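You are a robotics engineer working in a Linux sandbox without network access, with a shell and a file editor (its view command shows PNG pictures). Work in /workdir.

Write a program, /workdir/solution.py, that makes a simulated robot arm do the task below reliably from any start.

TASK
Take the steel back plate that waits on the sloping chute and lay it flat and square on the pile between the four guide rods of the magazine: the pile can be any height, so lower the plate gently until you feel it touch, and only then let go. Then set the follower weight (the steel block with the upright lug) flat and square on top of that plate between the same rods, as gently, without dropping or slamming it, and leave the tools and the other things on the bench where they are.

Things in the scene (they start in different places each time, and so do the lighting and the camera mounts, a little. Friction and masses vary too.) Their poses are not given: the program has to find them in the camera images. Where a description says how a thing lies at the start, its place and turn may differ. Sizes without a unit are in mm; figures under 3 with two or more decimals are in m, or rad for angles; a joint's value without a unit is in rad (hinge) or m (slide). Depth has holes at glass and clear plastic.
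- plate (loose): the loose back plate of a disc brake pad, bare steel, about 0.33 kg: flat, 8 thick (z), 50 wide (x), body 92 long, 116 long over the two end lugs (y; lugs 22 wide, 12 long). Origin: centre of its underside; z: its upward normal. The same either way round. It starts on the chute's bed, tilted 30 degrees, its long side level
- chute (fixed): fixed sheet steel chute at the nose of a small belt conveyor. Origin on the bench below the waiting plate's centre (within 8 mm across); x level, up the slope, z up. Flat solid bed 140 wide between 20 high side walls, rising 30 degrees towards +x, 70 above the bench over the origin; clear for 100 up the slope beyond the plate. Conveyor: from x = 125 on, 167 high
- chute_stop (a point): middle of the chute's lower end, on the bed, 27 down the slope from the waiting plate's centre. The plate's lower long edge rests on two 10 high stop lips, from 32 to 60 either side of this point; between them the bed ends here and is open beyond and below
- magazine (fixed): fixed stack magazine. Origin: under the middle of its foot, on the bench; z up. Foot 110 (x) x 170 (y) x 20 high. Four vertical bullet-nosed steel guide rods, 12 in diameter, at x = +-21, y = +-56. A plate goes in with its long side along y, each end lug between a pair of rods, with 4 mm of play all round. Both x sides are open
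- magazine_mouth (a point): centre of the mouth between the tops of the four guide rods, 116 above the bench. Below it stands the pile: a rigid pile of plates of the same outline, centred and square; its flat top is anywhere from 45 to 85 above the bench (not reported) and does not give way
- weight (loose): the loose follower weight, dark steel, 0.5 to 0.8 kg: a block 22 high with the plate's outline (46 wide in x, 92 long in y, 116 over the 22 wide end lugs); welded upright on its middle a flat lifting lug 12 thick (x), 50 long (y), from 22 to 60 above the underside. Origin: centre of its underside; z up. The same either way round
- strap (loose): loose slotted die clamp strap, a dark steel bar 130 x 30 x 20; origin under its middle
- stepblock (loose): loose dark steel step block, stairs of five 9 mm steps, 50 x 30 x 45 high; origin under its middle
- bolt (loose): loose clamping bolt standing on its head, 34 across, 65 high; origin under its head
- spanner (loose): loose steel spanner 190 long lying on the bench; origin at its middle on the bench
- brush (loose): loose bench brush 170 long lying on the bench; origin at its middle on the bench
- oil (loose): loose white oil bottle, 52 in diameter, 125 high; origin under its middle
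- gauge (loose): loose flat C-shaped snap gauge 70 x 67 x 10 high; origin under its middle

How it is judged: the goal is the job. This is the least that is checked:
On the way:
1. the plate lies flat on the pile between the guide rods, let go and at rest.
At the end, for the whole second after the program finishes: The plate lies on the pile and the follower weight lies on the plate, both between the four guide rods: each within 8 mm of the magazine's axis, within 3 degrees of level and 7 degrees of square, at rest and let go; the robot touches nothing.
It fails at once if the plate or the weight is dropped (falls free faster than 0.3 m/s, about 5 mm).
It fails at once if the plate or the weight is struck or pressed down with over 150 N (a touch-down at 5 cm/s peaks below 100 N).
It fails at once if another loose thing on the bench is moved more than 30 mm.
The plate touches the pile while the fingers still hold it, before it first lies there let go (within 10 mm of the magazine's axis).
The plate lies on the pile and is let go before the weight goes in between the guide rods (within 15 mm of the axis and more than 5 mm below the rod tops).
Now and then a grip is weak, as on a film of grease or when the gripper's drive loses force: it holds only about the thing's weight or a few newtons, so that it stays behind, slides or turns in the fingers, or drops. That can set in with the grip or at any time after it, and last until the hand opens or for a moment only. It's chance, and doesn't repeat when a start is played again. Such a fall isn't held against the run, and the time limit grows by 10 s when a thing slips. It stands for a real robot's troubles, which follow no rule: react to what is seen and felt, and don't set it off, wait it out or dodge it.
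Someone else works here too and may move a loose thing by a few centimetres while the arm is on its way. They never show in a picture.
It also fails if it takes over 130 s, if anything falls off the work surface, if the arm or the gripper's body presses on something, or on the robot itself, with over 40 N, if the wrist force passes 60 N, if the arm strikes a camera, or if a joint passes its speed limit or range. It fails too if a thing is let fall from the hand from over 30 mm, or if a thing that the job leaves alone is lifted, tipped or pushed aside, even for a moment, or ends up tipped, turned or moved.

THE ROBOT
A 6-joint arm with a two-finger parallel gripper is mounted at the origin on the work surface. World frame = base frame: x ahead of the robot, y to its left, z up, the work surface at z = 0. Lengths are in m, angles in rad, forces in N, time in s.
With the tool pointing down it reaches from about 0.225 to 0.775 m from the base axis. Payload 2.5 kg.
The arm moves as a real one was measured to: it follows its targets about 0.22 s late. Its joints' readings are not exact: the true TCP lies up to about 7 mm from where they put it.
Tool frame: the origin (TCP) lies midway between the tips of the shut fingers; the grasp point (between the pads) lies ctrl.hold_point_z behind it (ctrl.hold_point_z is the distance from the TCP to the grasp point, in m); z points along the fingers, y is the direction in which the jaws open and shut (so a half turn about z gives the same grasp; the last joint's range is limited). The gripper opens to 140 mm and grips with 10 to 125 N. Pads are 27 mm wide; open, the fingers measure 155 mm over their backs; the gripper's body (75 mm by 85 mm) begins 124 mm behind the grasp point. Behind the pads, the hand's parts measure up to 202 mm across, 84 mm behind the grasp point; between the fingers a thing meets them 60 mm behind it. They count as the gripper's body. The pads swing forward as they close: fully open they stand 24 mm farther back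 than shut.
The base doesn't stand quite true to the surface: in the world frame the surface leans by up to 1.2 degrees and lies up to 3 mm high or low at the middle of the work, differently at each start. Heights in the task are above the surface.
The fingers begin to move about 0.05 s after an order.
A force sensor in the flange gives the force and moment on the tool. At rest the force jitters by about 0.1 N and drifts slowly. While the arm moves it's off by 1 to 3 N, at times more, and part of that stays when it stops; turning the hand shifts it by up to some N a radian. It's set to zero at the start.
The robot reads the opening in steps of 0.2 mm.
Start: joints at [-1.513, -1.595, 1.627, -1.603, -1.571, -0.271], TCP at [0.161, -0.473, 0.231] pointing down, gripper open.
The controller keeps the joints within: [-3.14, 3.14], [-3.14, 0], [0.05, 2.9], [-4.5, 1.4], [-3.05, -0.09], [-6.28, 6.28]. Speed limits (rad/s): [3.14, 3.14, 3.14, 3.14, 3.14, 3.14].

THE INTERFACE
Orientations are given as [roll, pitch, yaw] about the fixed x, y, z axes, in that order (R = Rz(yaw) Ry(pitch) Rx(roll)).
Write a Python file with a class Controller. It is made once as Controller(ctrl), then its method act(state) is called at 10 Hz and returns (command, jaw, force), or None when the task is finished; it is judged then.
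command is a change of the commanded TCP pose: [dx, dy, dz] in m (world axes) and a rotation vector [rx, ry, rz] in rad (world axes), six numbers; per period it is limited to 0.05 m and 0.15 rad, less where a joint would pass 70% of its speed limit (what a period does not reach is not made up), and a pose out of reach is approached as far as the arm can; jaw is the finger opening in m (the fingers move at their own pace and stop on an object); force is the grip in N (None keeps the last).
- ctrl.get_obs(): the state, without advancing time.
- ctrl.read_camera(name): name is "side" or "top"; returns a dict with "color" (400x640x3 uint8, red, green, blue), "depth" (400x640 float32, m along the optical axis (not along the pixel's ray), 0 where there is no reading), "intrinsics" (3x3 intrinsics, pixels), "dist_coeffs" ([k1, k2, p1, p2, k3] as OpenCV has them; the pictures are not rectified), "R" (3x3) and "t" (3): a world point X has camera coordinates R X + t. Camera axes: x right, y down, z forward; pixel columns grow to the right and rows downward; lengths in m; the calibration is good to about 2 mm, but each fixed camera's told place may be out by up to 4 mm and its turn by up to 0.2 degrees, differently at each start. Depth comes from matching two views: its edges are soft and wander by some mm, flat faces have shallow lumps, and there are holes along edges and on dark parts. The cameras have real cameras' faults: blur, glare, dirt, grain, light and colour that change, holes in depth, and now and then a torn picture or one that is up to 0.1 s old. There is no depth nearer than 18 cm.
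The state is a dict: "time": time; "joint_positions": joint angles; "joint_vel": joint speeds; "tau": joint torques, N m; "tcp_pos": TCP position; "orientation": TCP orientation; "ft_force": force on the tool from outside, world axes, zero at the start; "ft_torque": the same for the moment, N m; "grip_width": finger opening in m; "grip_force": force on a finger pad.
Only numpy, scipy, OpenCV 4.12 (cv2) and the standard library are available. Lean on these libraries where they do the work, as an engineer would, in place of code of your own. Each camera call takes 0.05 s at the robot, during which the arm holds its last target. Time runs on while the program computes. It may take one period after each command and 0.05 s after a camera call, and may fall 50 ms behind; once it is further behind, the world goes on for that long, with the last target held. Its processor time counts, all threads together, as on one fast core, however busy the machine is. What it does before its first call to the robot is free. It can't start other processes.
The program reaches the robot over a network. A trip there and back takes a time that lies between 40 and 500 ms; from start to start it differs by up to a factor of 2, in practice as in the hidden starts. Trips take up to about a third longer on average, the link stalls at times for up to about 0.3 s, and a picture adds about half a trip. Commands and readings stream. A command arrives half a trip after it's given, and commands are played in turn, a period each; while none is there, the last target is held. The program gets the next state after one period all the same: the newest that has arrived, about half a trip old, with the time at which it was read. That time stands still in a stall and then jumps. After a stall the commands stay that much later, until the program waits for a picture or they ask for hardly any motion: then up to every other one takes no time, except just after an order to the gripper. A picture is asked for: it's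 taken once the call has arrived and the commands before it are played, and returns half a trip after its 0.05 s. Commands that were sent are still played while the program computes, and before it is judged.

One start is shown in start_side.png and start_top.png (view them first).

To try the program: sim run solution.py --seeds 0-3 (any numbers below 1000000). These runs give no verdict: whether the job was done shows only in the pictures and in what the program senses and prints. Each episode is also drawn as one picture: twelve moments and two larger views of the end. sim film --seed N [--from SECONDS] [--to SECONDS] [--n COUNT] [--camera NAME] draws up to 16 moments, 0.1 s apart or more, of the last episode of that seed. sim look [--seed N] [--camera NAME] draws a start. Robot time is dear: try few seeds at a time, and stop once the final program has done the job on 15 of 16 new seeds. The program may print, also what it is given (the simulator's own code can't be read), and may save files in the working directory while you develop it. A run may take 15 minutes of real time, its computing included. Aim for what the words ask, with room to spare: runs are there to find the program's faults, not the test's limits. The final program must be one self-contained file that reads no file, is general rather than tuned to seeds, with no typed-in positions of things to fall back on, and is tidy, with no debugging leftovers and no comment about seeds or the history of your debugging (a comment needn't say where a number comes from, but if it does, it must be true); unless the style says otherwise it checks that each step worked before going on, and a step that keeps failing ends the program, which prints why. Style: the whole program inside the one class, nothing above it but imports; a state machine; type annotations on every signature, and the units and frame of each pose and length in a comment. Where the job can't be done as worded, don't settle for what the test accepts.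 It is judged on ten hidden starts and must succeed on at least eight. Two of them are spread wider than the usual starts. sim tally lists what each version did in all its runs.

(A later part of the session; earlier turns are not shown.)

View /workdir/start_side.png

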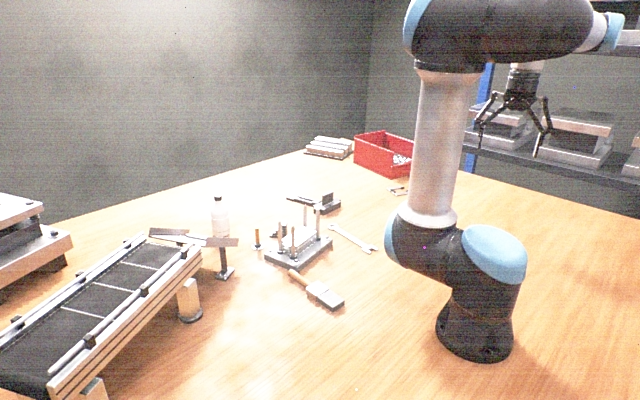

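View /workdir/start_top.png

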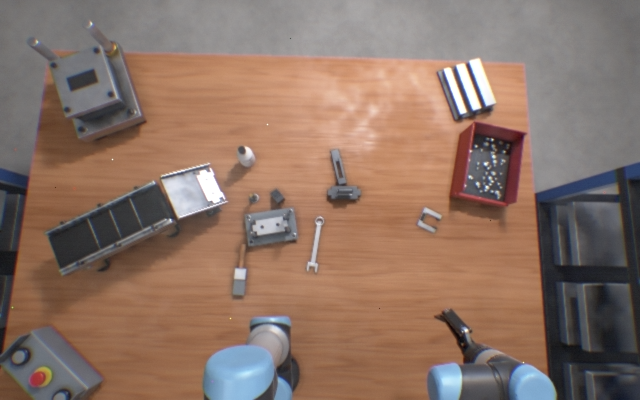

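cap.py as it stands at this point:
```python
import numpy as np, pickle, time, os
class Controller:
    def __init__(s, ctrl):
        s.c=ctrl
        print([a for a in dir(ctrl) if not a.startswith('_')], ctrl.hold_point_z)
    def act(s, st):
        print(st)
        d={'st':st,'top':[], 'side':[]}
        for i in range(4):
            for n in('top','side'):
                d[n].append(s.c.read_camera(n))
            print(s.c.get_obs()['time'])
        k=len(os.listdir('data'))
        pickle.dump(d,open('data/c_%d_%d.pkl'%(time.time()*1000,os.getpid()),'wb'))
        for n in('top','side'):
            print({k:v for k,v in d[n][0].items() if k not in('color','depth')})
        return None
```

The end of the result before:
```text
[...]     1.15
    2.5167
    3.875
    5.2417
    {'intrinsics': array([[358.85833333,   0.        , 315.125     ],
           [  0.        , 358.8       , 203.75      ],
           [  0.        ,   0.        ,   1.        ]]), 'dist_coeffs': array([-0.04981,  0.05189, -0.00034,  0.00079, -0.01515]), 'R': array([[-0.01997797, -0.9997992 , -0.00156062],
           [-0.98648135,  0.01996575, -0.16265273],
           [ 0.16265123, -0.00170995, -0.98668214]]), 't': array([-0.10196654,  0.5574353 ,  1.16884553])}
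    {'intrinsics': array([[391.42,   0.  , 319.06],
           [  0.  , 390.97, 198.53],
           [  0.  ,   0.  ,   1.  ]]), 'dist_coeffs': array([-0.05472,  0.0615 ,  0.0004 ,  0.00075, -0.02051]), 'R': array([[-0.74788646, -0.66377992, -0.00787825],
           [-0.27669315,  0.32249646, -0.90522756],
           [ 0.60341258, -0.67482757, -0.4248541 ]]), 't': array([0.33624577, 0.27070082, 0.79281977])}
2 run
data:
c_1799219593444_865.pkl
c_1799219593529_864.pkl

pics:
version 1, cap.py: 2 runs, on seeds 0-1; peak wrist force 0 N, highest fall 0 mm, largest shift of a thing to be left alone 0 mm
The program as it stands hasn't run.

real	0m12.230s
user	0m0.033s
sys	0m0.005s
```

```bash
cd /workdir; sed -i '/print(/d' cap.py; sed -i 's/^        for n in(.top.,.side.):$//' cap.py; cat cap.py | tail -8; sim run cap.py --seeds 2-11; ls data pics; cat > view.py <<'E'
import pickle,glob,numpy as np,cv2
fs=sorted(glob.glob('data/c_*.pkl'))
ims=[pickle.load(open(f,'rb'))['top'][0]['color'][:,:,::-1] for f in fs]
cv2.imwrite('v.png',np.vstack([np.hstack(ims[i:i+3]) for i in range(0,12,3)]))
ims=[pickle.load(open(f,'rb'))['side'][0]['color'][:,:,::-1] for f in fs]
cv2.imwrite('v2.png',np.vstack([np.hstack(ims[i:i+3]) for i in range(0,12,3)]))
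E
python3 view.py
```

View /workdir/v.png

View /workdir/v2.png

```text
        d={'st':st,'top':[], 'side':[]}
        for i in range(4):
            for n in('top','side'):
                d[n].append(s.c.read_camera(n))
        k=len(os.listdir('data'))
        pickle.dump(d,open('data/c_%d_%d.pkl'%(time.time()*1000,os.getpid()),'wb'))

        return None
seed 2: ran (6.72 s)
  peaks (forces smoothed over 0.04 s; joint_speed as a share of its limit): {'wrist_N': 0.02, 'joint_speed': 0.0}
seed 3: ran (6.81 s)
  peaks (forces smoothed over 0.04 s; joint_speed as a share of its limit): {'wrist_N': 0.03, 'joint_speed': 0.0}
seed 4: ran (5.12 s)
  peaks (forces smoothed over 0.04 s; joint_speed as a share of its limit): {'wrist_N': 0.03, 'joint_speed': 0.0}
seed 5: ran (6.05 s)
  peaks (forces smoothed over 0.04 s; joint_speed as a share of its limit): {'wrist_N': 0.02, 'joint_speed': 0.0}
seed 6: ran (5.63 s)
  peaks (forces smoothed over 0.04 s; joint_speed as a share of its limit): {'wrist_N': 0.03, 'joint_speed': 0.0}
seed 7: ran (5.02 s)
  peaks (forces smoothed over 0.04 s; joint_speed as a share of its limit): {'wrist_N': 0.02, 'joint_speed': 0.0}
seed 8: ran (4.68 s)
  peaks (forces smoothed over 0.04 s; joint_speed as a share of its limit): {'wrist_N': 0.04, 'joint_speed': 0.0}
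seed 9: ran (4.87 s)
  peaks (forces smoothed over 0.04 s; joint_speed as a share of its limit): {'wrist_N': 0.02, 'joint_speed': 0.0}
seed 10: ran (7.46 s)
  peaks (forces smoothed over 0.04 s; joint_speed as a share of its limit): {'wrist_N': 0.04, 'joint_speed': 0.0}
seed 11: ran (6.05 s)
  peaks (forces smoothed over 0.04 s; joint_speed as a share of its limit): {'wrist_N': 0.03, 'joint_speed': 0.0}
10 run
data:
c_1799219593444_865.pkl
c_1799219593529_864.pkl
c_1799219614019_1697.pkl
c_1799219614387_1696.pkl
c_1799219614490_1702.pkl
c_1799219614948_1698.pkl
c_1799219624773_3300.pkl
c_1799219625483_3303.pkl
c_1799219625535_3297.pkl
c_1799219626054_3306.pkl
c_1799219635773_4900.pkl
c_1799219637500_4897.pkl

pics:
```

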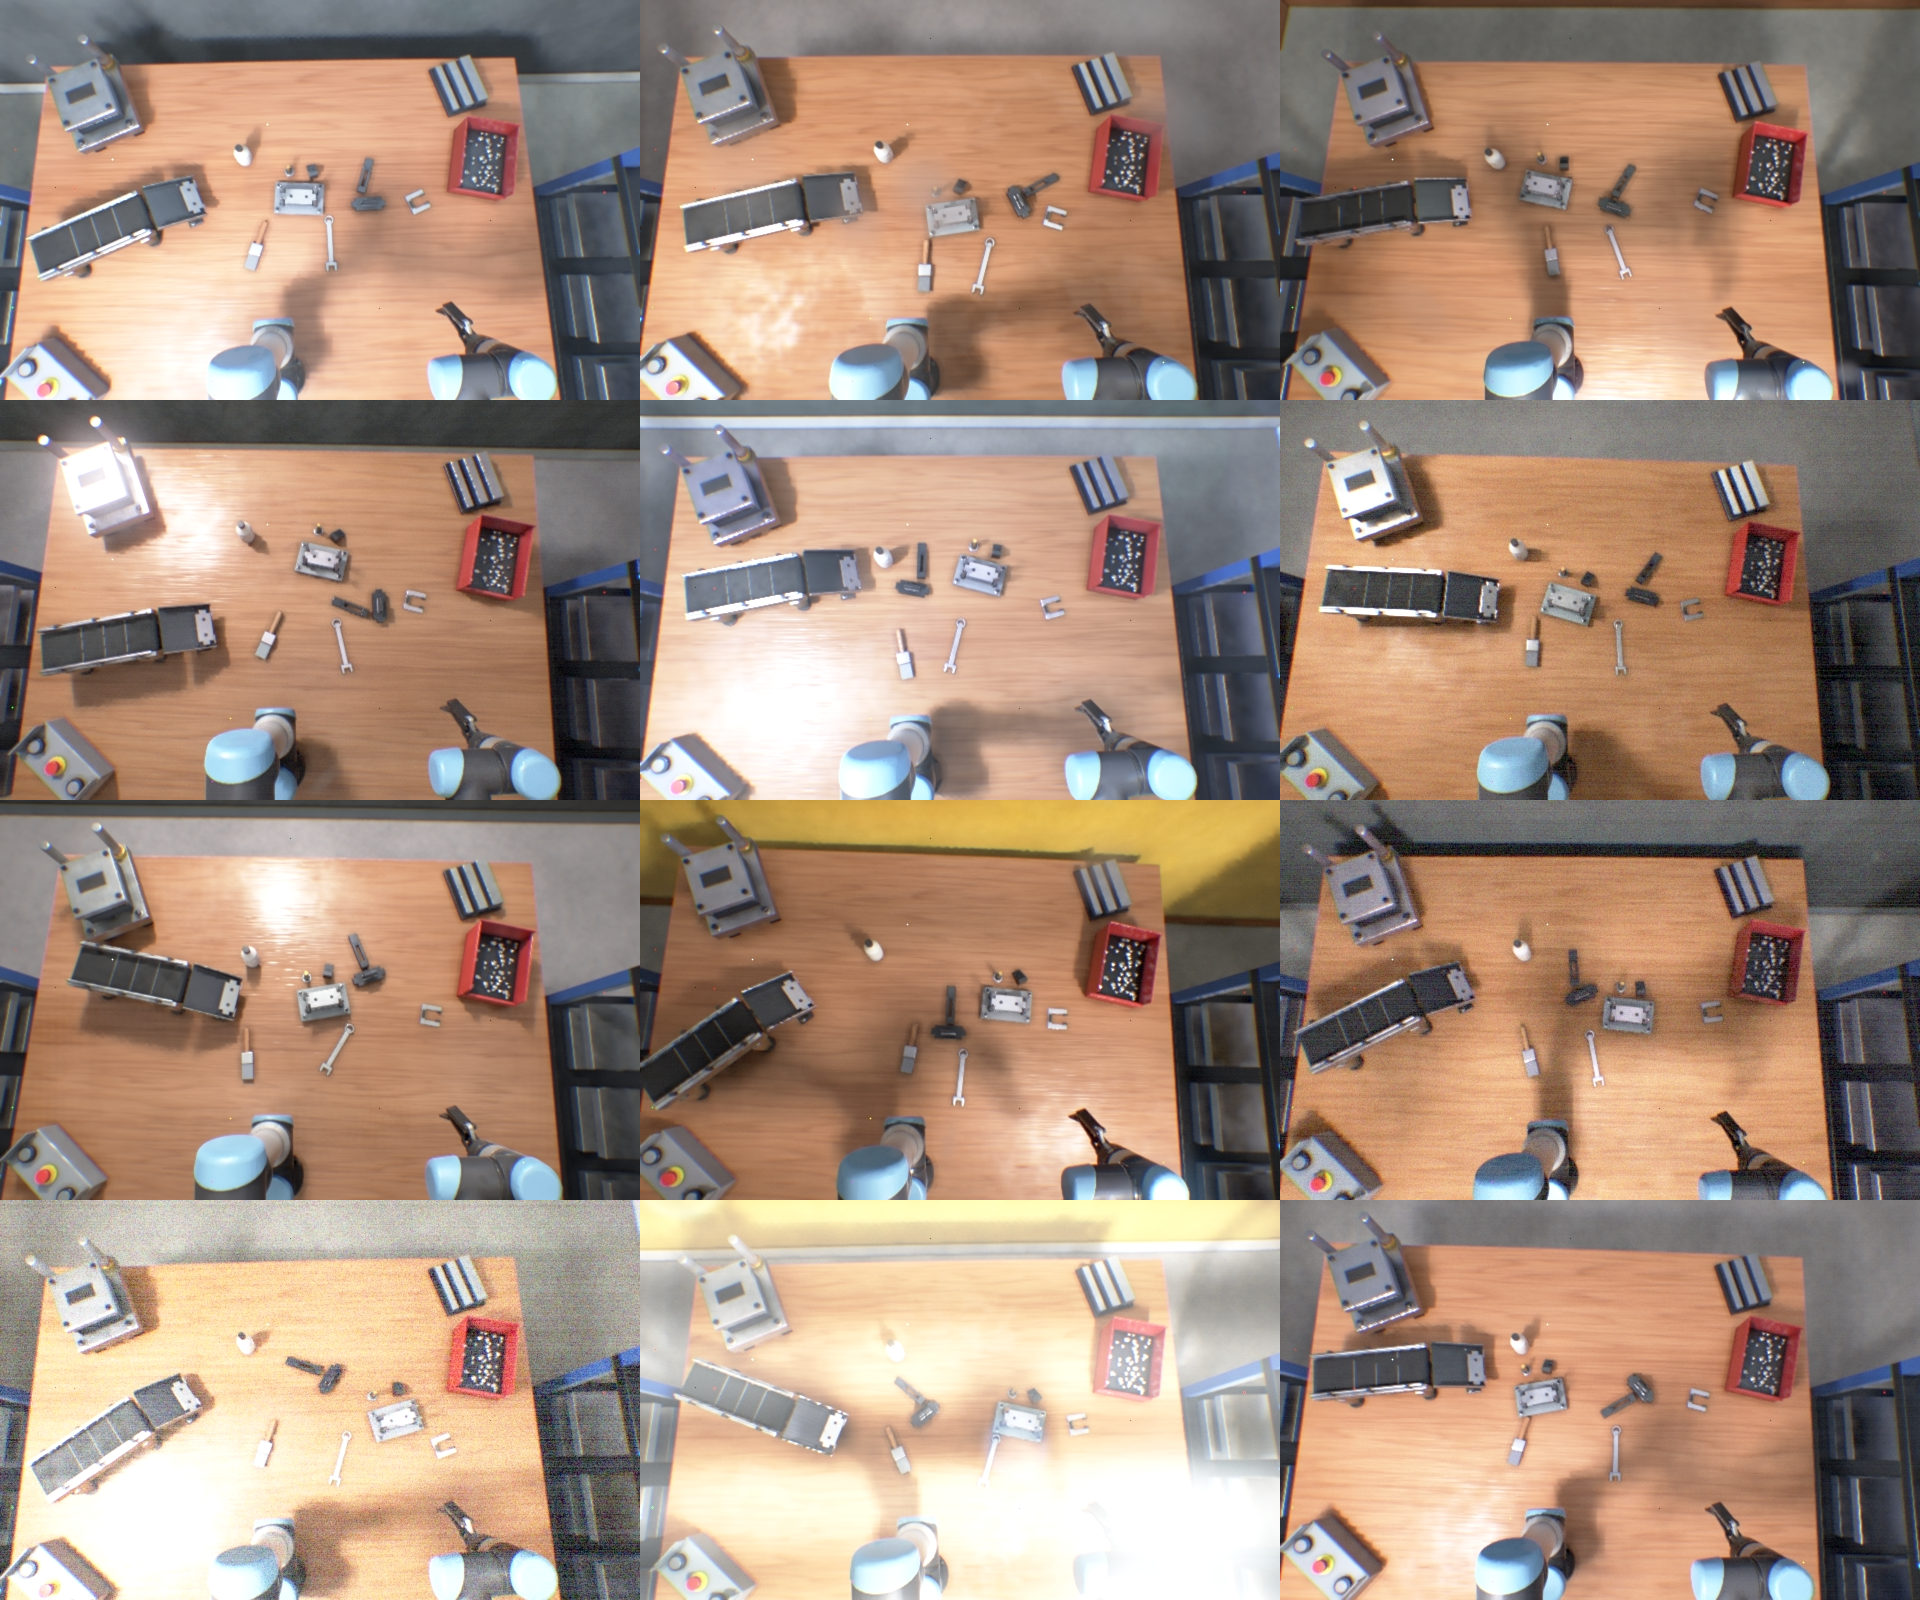

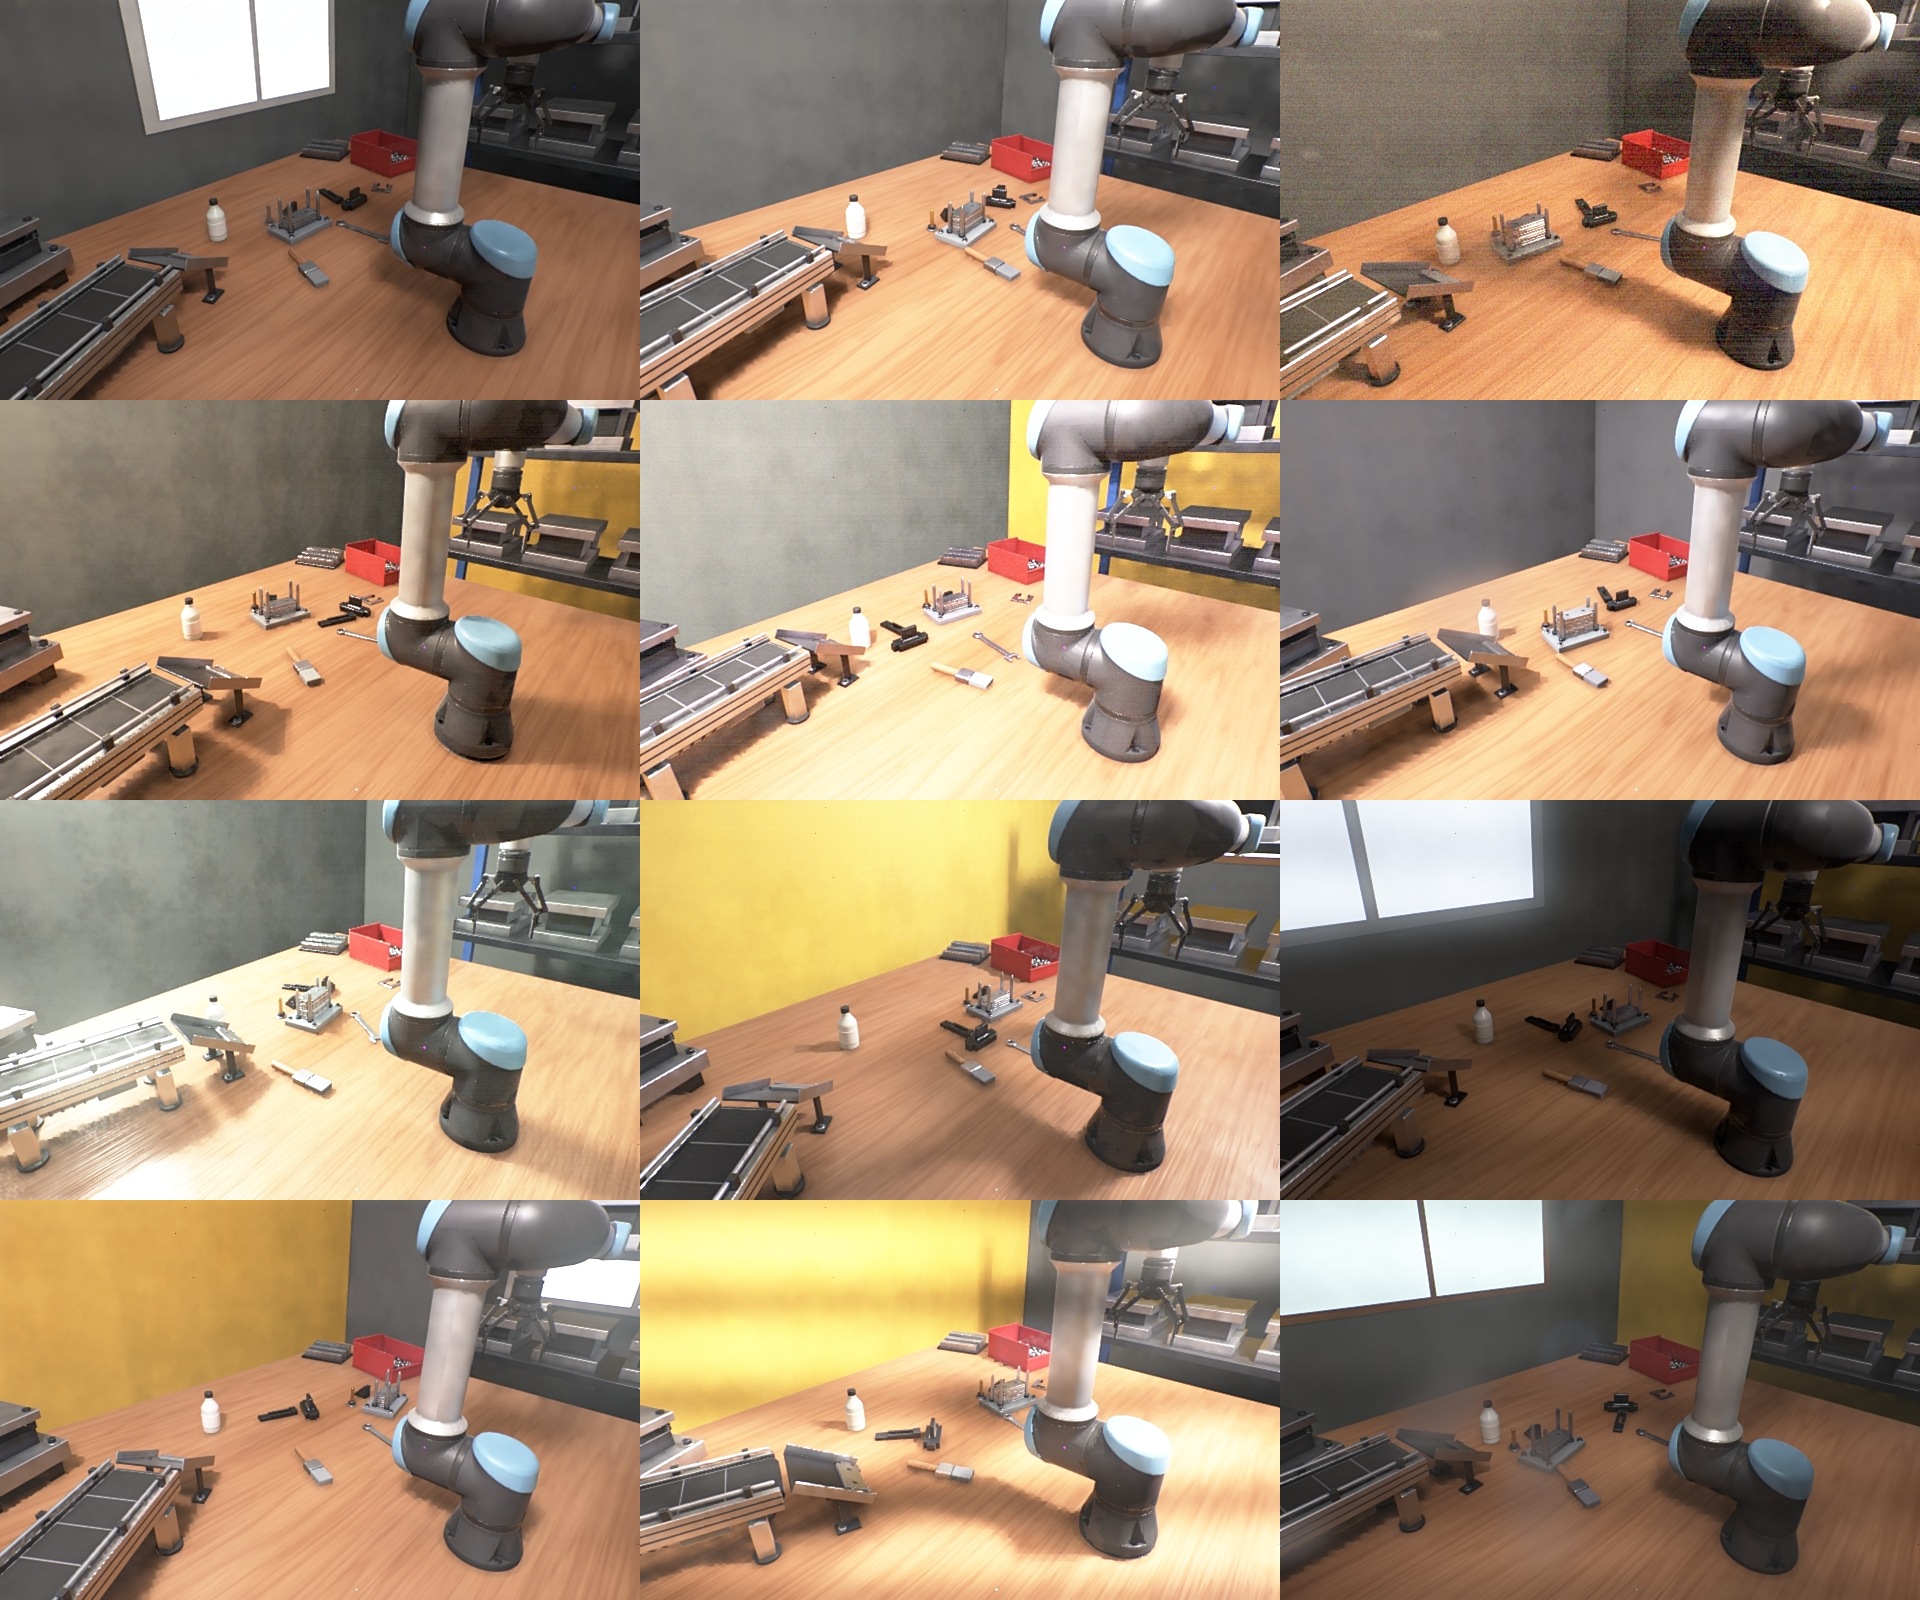

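```bash
cd /workdir; cat > lib.py <<'E'
import pickle,glob,numpy as np,cv2
fs=sorted(glob.glob('data/c_*.pkl'))
def load(i): return pickle.load(open(fs[i],'rb'))
def rays(c):
    u,v=np.meshgrid(np.arange(640.),np.arange(400.))
    p=cv2.undistortPoints(np.stack([u,v],-1).reshape(-1,1,2),c['intrinsics'],c['dist_coeffs']).reshape(400,640,2)
    return np.dstack([p,np.ones((400,640))])
def cloud(c,d):
    return (rays(c)*d[...,None]-c['t'])@c['R']
def med(fr):
    D=np.stack([f['depth'] for f in fr]).astype(float);D[D==0]=np.nan
    import warnings;warnings.simplefilter('ignore')
    return np.nanmedian(D,0)
def cm(z,a,b):
    im=cv2.applyColorMap(np.clip((np.nan_to_num(z)-a)/(b-a)*255,0,255).astype(np.uint8),cv2.COLORMAP_TURBO);im[np.isnan(z)]=0;return im
E
cat > view.py <<'E'
from lib import *
rows=[]
for i in (0,3,10):
    d=load(i);c=d['top'][0]
    col=np.mean([f['color'] for f in d['top']],0).astype(np.uint8)[:,:,::-1]
    z=cloud(c,med(d['top']))[...,2]
    z1=cloud(c,med(d['top'][:1]))[...,2]
    s=np.s_[140:260,140:420]
    rows.append(np.hstack([cv2.resize(col[s],None,fx=3.5,fy=3.5,interpolation=cv2.INTER_CUBIC),cv2.resize(cm(z[s],-.01,.13),None,fx=3.5,fy=3.5,interpolation=0)]))
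    if i==0: rows.append(np.hstack([cv2.resize(c['color'][:,:,::-1][s],None,fx=3.5,fy=3.5,interpolation=cv2.INTER_CUBIC),cv2.resize(cm(z1[s],-.01,.13),None,fx=3.5,fy=3.5,interpolation=0)]))
    for n in ('top','side'): print(-d[n][0]['R'].T@d[n][0]['t'])
cv2.imwrite('v.png',np.vstack(rows))
rows=[]
for i in (0,3,10):
    d=load(i);c=d['side'][0]
    col=np.mean([f['color'] for f in d['side']],0).astype(np.uint8)[:,:,::-1]
    z=cloud(c,med(d['side']))[...,2]
    s=np.s_[160:310,120:420]
    rows.append(np.hstack([cv2.resize(col[s],None,fx=3.3,fy=3.3,interpolation=cv2.INTER_CUBIC),cv2.resize(cm(z[s],-.01,.13),None,fx=3.3,fy=3.3,interpolation=0)]))
cv2.imwrite('v2.png',np.vstack(rows))
E
python3 view.py; sim look --seed 0 --camera top; sim look --seed 0
```

View /workdir/v.png

View /workdir/v2.png

```text
[ 0.35774827 -0.11107701  1.24378826]
[-0.1520227   0.67090977  0.5845276 ]
[ 0.33544998 -0.11860078  1.23893038]
[-0.19251861  0.6744917   0.54728859]
[ 0.33448154 -0.11170039  1.24620551]
[-0.15969372  0.65773448  0.58697717]
picture: /workdir/pics/look_1.png
picture: /workdir/pics/look_2.png
```

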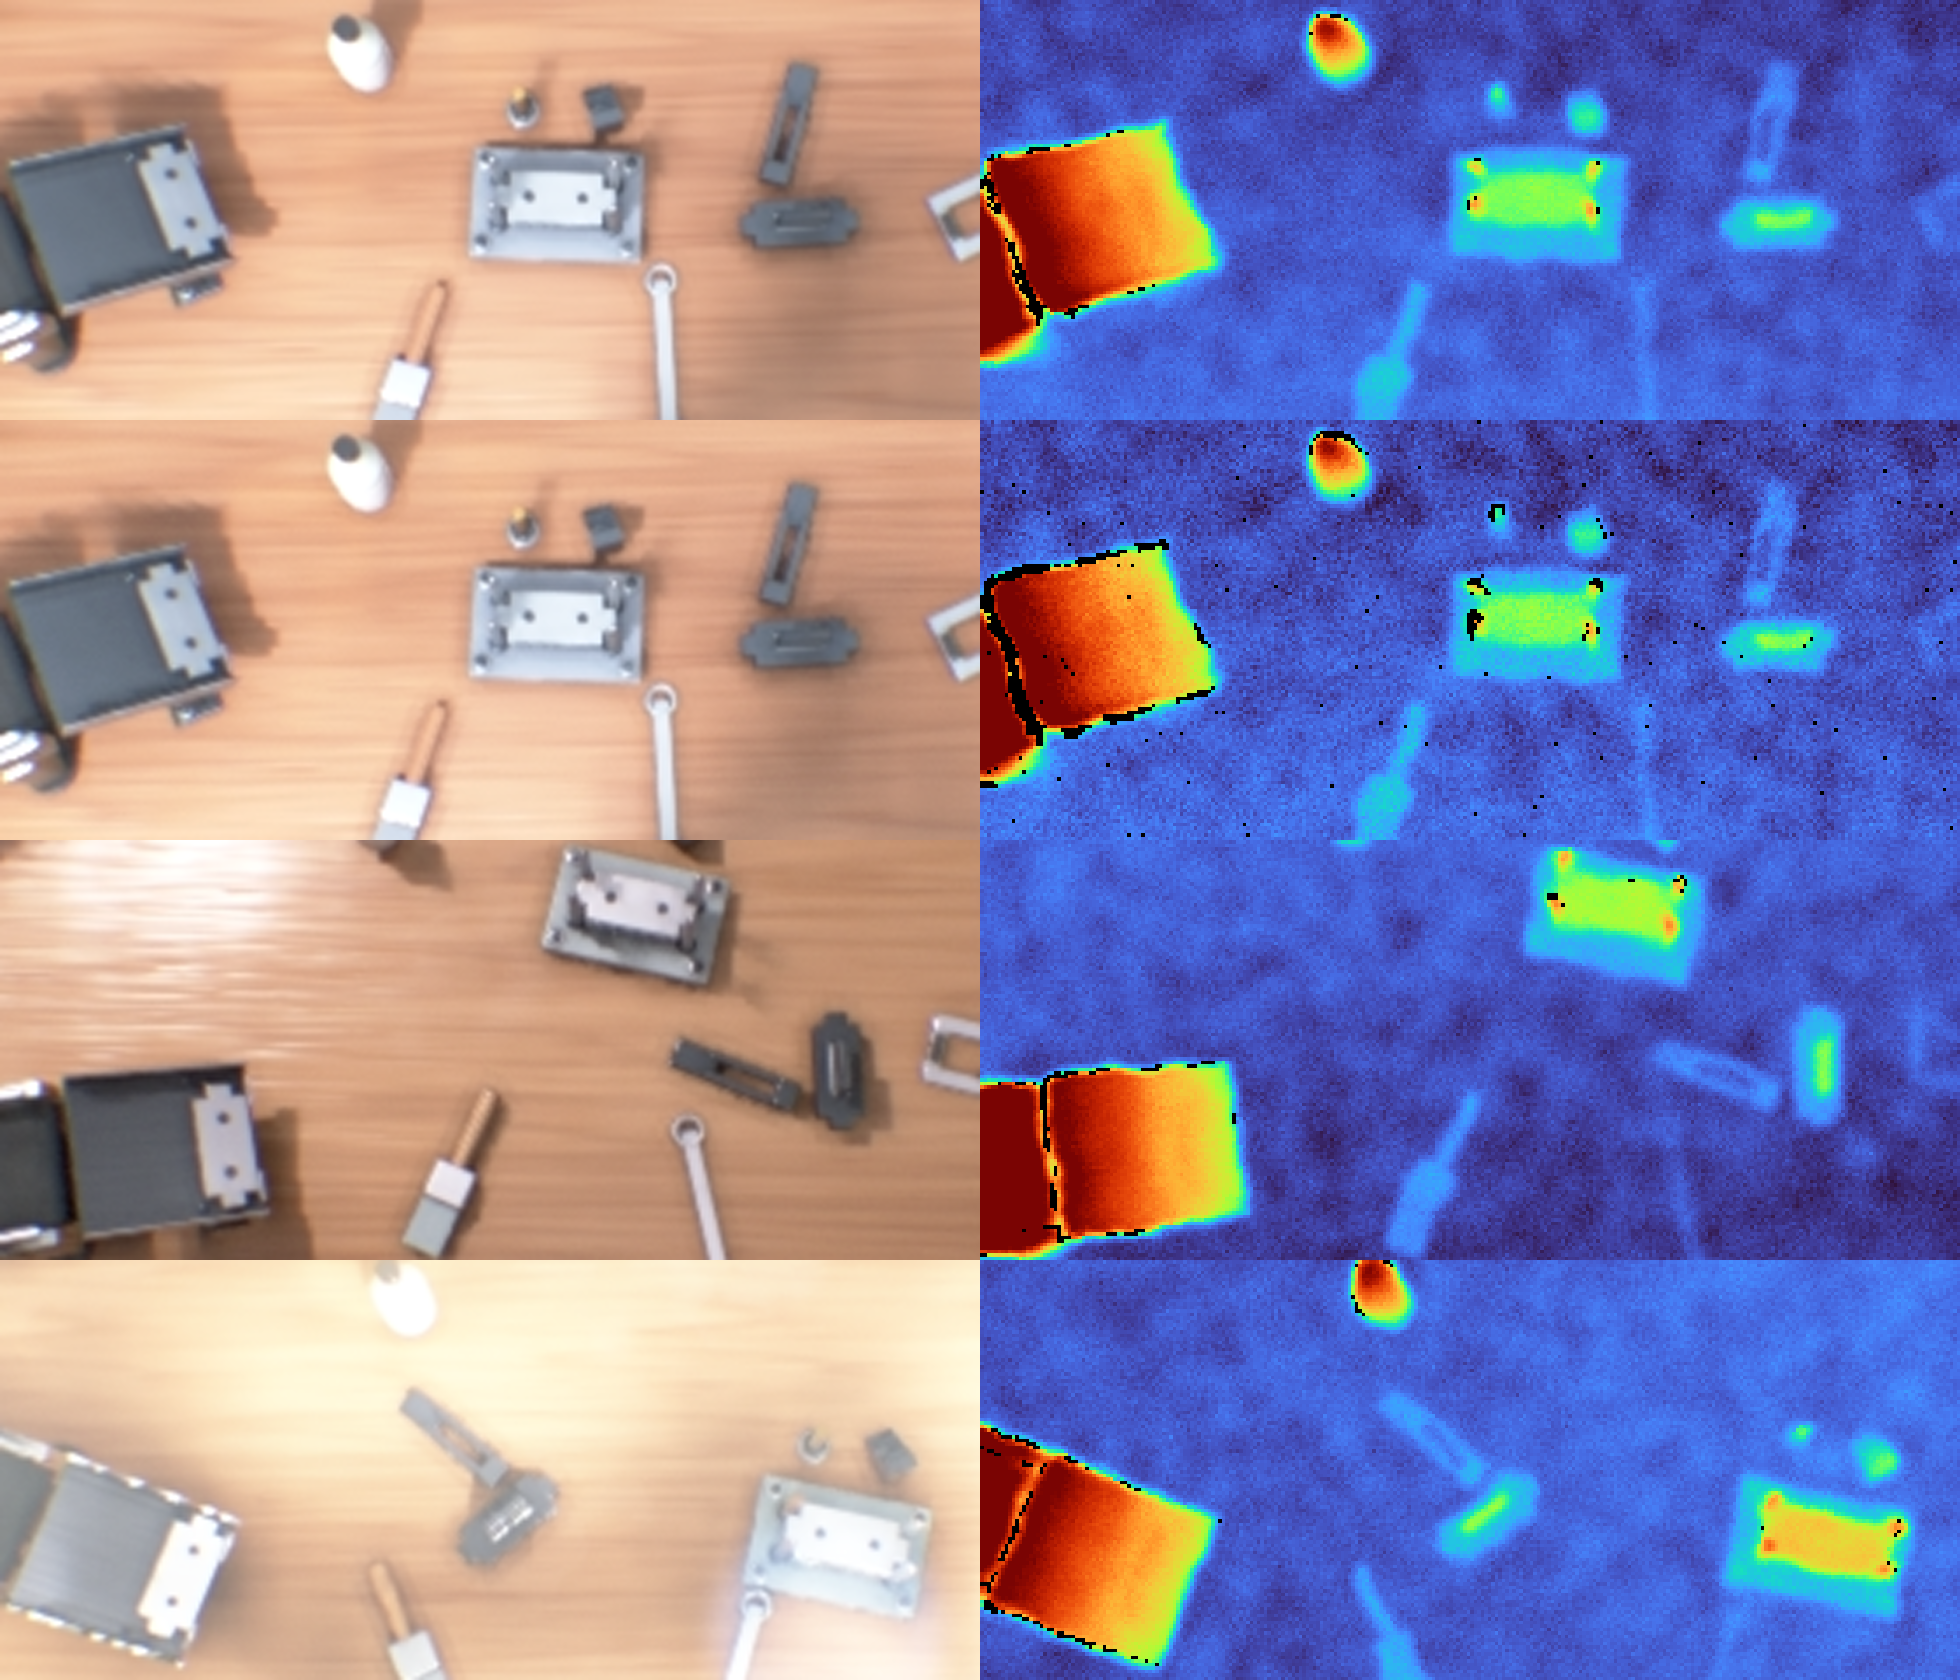

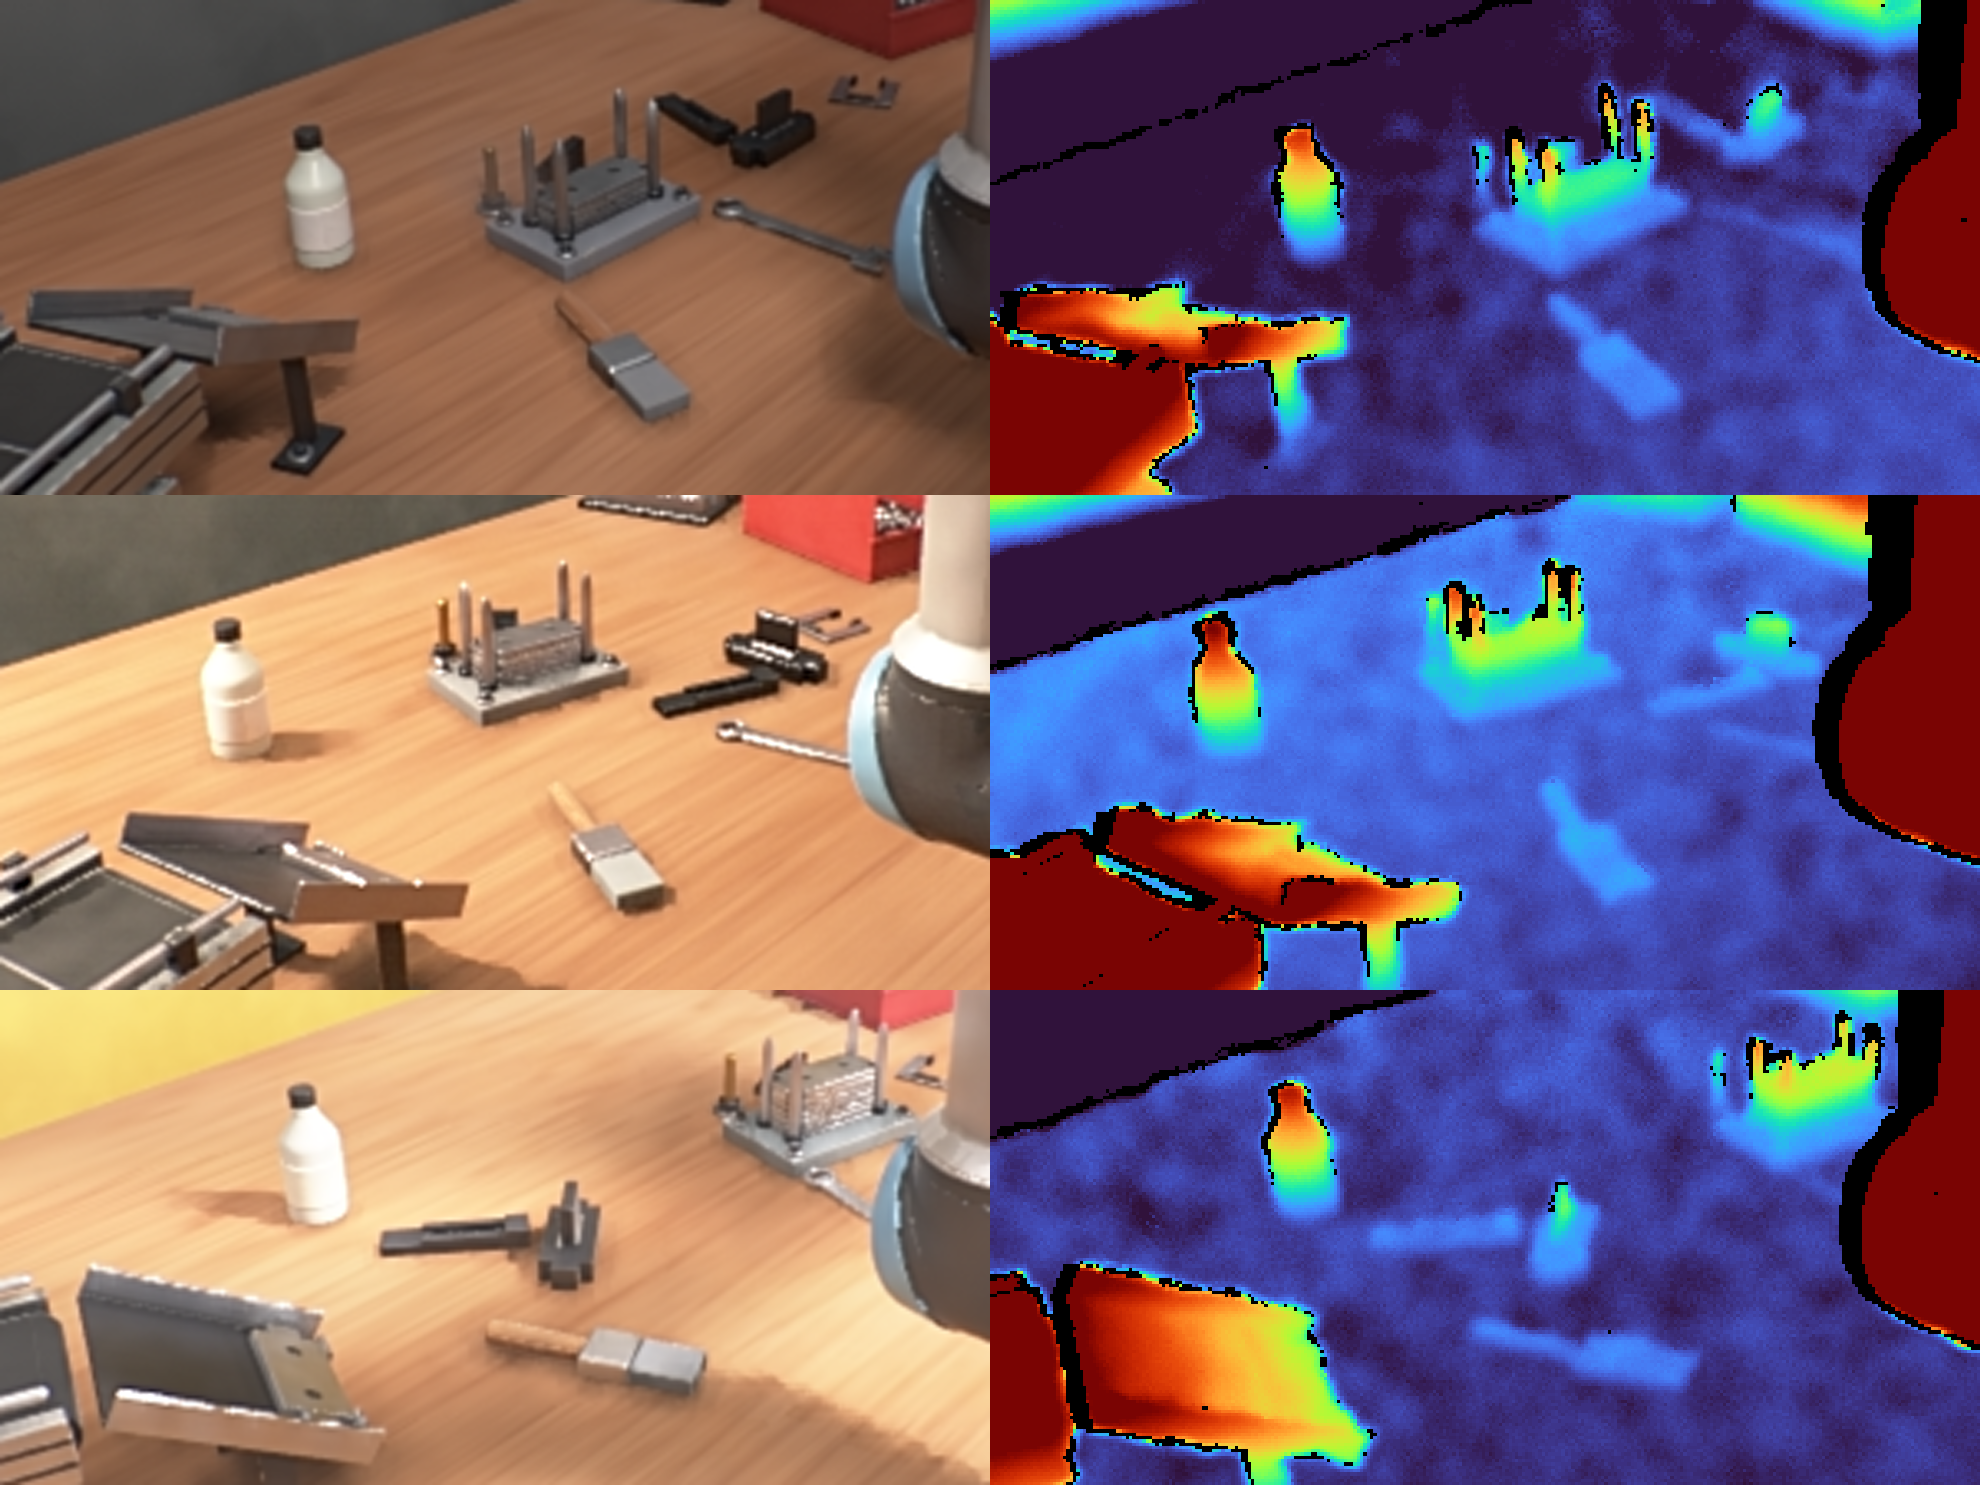

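```bash
cd /workdir; cat > view.py <<'E'
from lib import *
def plane(P):
    P=P[np.isfinite(P[...,2])]
    P=P[(P[:,0]>.15)&(P[:,0]<.8)&(abs(P[:,1])<.5)&(abs(P[:,2])<.03)]
    A=np.c_[P[:,0]-.5,P[:,1],np.ones(len(P))];k=np.ones(len(P),bool)
    for t in(.01,.006,.005,.005):
        c=np.linalg.lstsq(A[k],P[k,2],rcond=None)[0];k=abs(A@c-P[:,2])<t
    return np.round(c*1e3,1),round((A@c-P[:,2])[k].std()*1e3,1)
for i in range(12):
    d=load(i)
    print(i,[ (plane(cloud(d[n][0],med(d[n][:1]))),plane(cloud(d[n][0],med(d[n][1:2])))[0]) for n in('top','side')])
rows=[]
d=load(2)
for k in range(3):
    z=cloud(d['top'][0],med(d['top'][k:k+1]))[...,2];s=np.s_[140:260,130:380]
    rows.append(np.hstack([cv2.resize(d['top'][k]['color'][:,:,::-1][s],None,fx=3.5,fy=3.5,interpolation=cv2.INTER_CUBIC),cv2.resize(cm(z[s],-.01,.13),None,fx=3.5,fy=3.5,interpolation=0)]))
cv2.imwrite('v.png',np.vstack(rows))
E
python3 view.py | sed 's/array//g;s/np.float64//g'
```

View /workdir/v.png

View /workdir/pics/look_2.png

```text
0 [((([-18.3,   2.9,   4.9]), (2.4)), ([-18.2,   3.1,   5. ])), ((([-17.2,  -3. ,  -4. ]), (2.1)), ([-17.2,  -3.8,  -3.7]))]
1 [((([-1.4, 12. ,  8. ]), (2.4)), ([-1.1, 11.6,  8.1])), ((([-4.2, 11.9,  1.4]), (1.9)), ([-3.8, 11.7,  1.3]))]
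2 [((([-12.1,  -3.7,  -1. ]), (2.4)), ([-12.5,  -4.1,  -1.2])), ((([-13.1,  -2.8,  -2.6]), (2.0)), ([-13.4,  -2.3,  -2.8]))]
3 [((([20.8,  2.5,  0.4]), (2.4)), ([19.7,  2.4,  0.5])), ((([20.5,  1.6,  4.1]), (2.0)), ([19.7,  2.3,  3.8]))]
4 [((([ 0. , 17.5,  0.1]), (2.4)), ([-0.5, 17.2,  0.2])), ((([ 0.6, 17.9,  0.6]), (2.0)), ([ 0.2, 17.7,  0.7]))]
5 [((([ 7. , 13.9,  4.8]), (2.4)), ([ 6.7, 13.9,  4.7])), ((([ 8.2, 13.9,  3.7]), (2.0)), ([ 8.8, 13.8,  3.8]))]
6 [((([10.6, 14.8,  3.1]), (2.4)), ([11.1, 15.3,  3.3])), ((([ 8.5, 13.9,  3.8]), (2.0)), ([10.1, 14.3,  4. ]))]
7 [((([-7. , -2.3,  0.4]), (2.4)), ([-7.2, -1.9,  0.4])), ((([-8.4, -4.1, -4. ]), (2.1)), ([-7.9, -4.6, -3.9]))]
8 [((([-14.1,  -0.1,   3.6]), (2.4)), ([-13.9,  -0.2,   3.5])), ((([-12. ,   1.8,   6.3]), (2.0)), ([-12.6,   1.4,   6.1]))]
9 [((([-12.8,  -7.9,  -4.8]), (2.4)), ([-12.9,  -7.9,  -4.6])), ((([-15.5,  -3.9,  -8.4]), (2.0)), ([-14.5,  -4. ,  -8.2]))]
10 [((([ 5.5, -7.1,  5.2]), (2.5)), ([ 5.3, -7. ,  5.1])), ((([ 7.8, -6.4, -2.5]), (2.1)), ([ 8.1, -5.7, -2.4]))]
11 [((([-15.1,   9.6,   7.7]), (2.4)), ([-14.9,  10.1,   7.9])), ((([-15.7,  10.5,   1.1]), (2.1)), ([-15.1,   9.9,   1.3]))]
```

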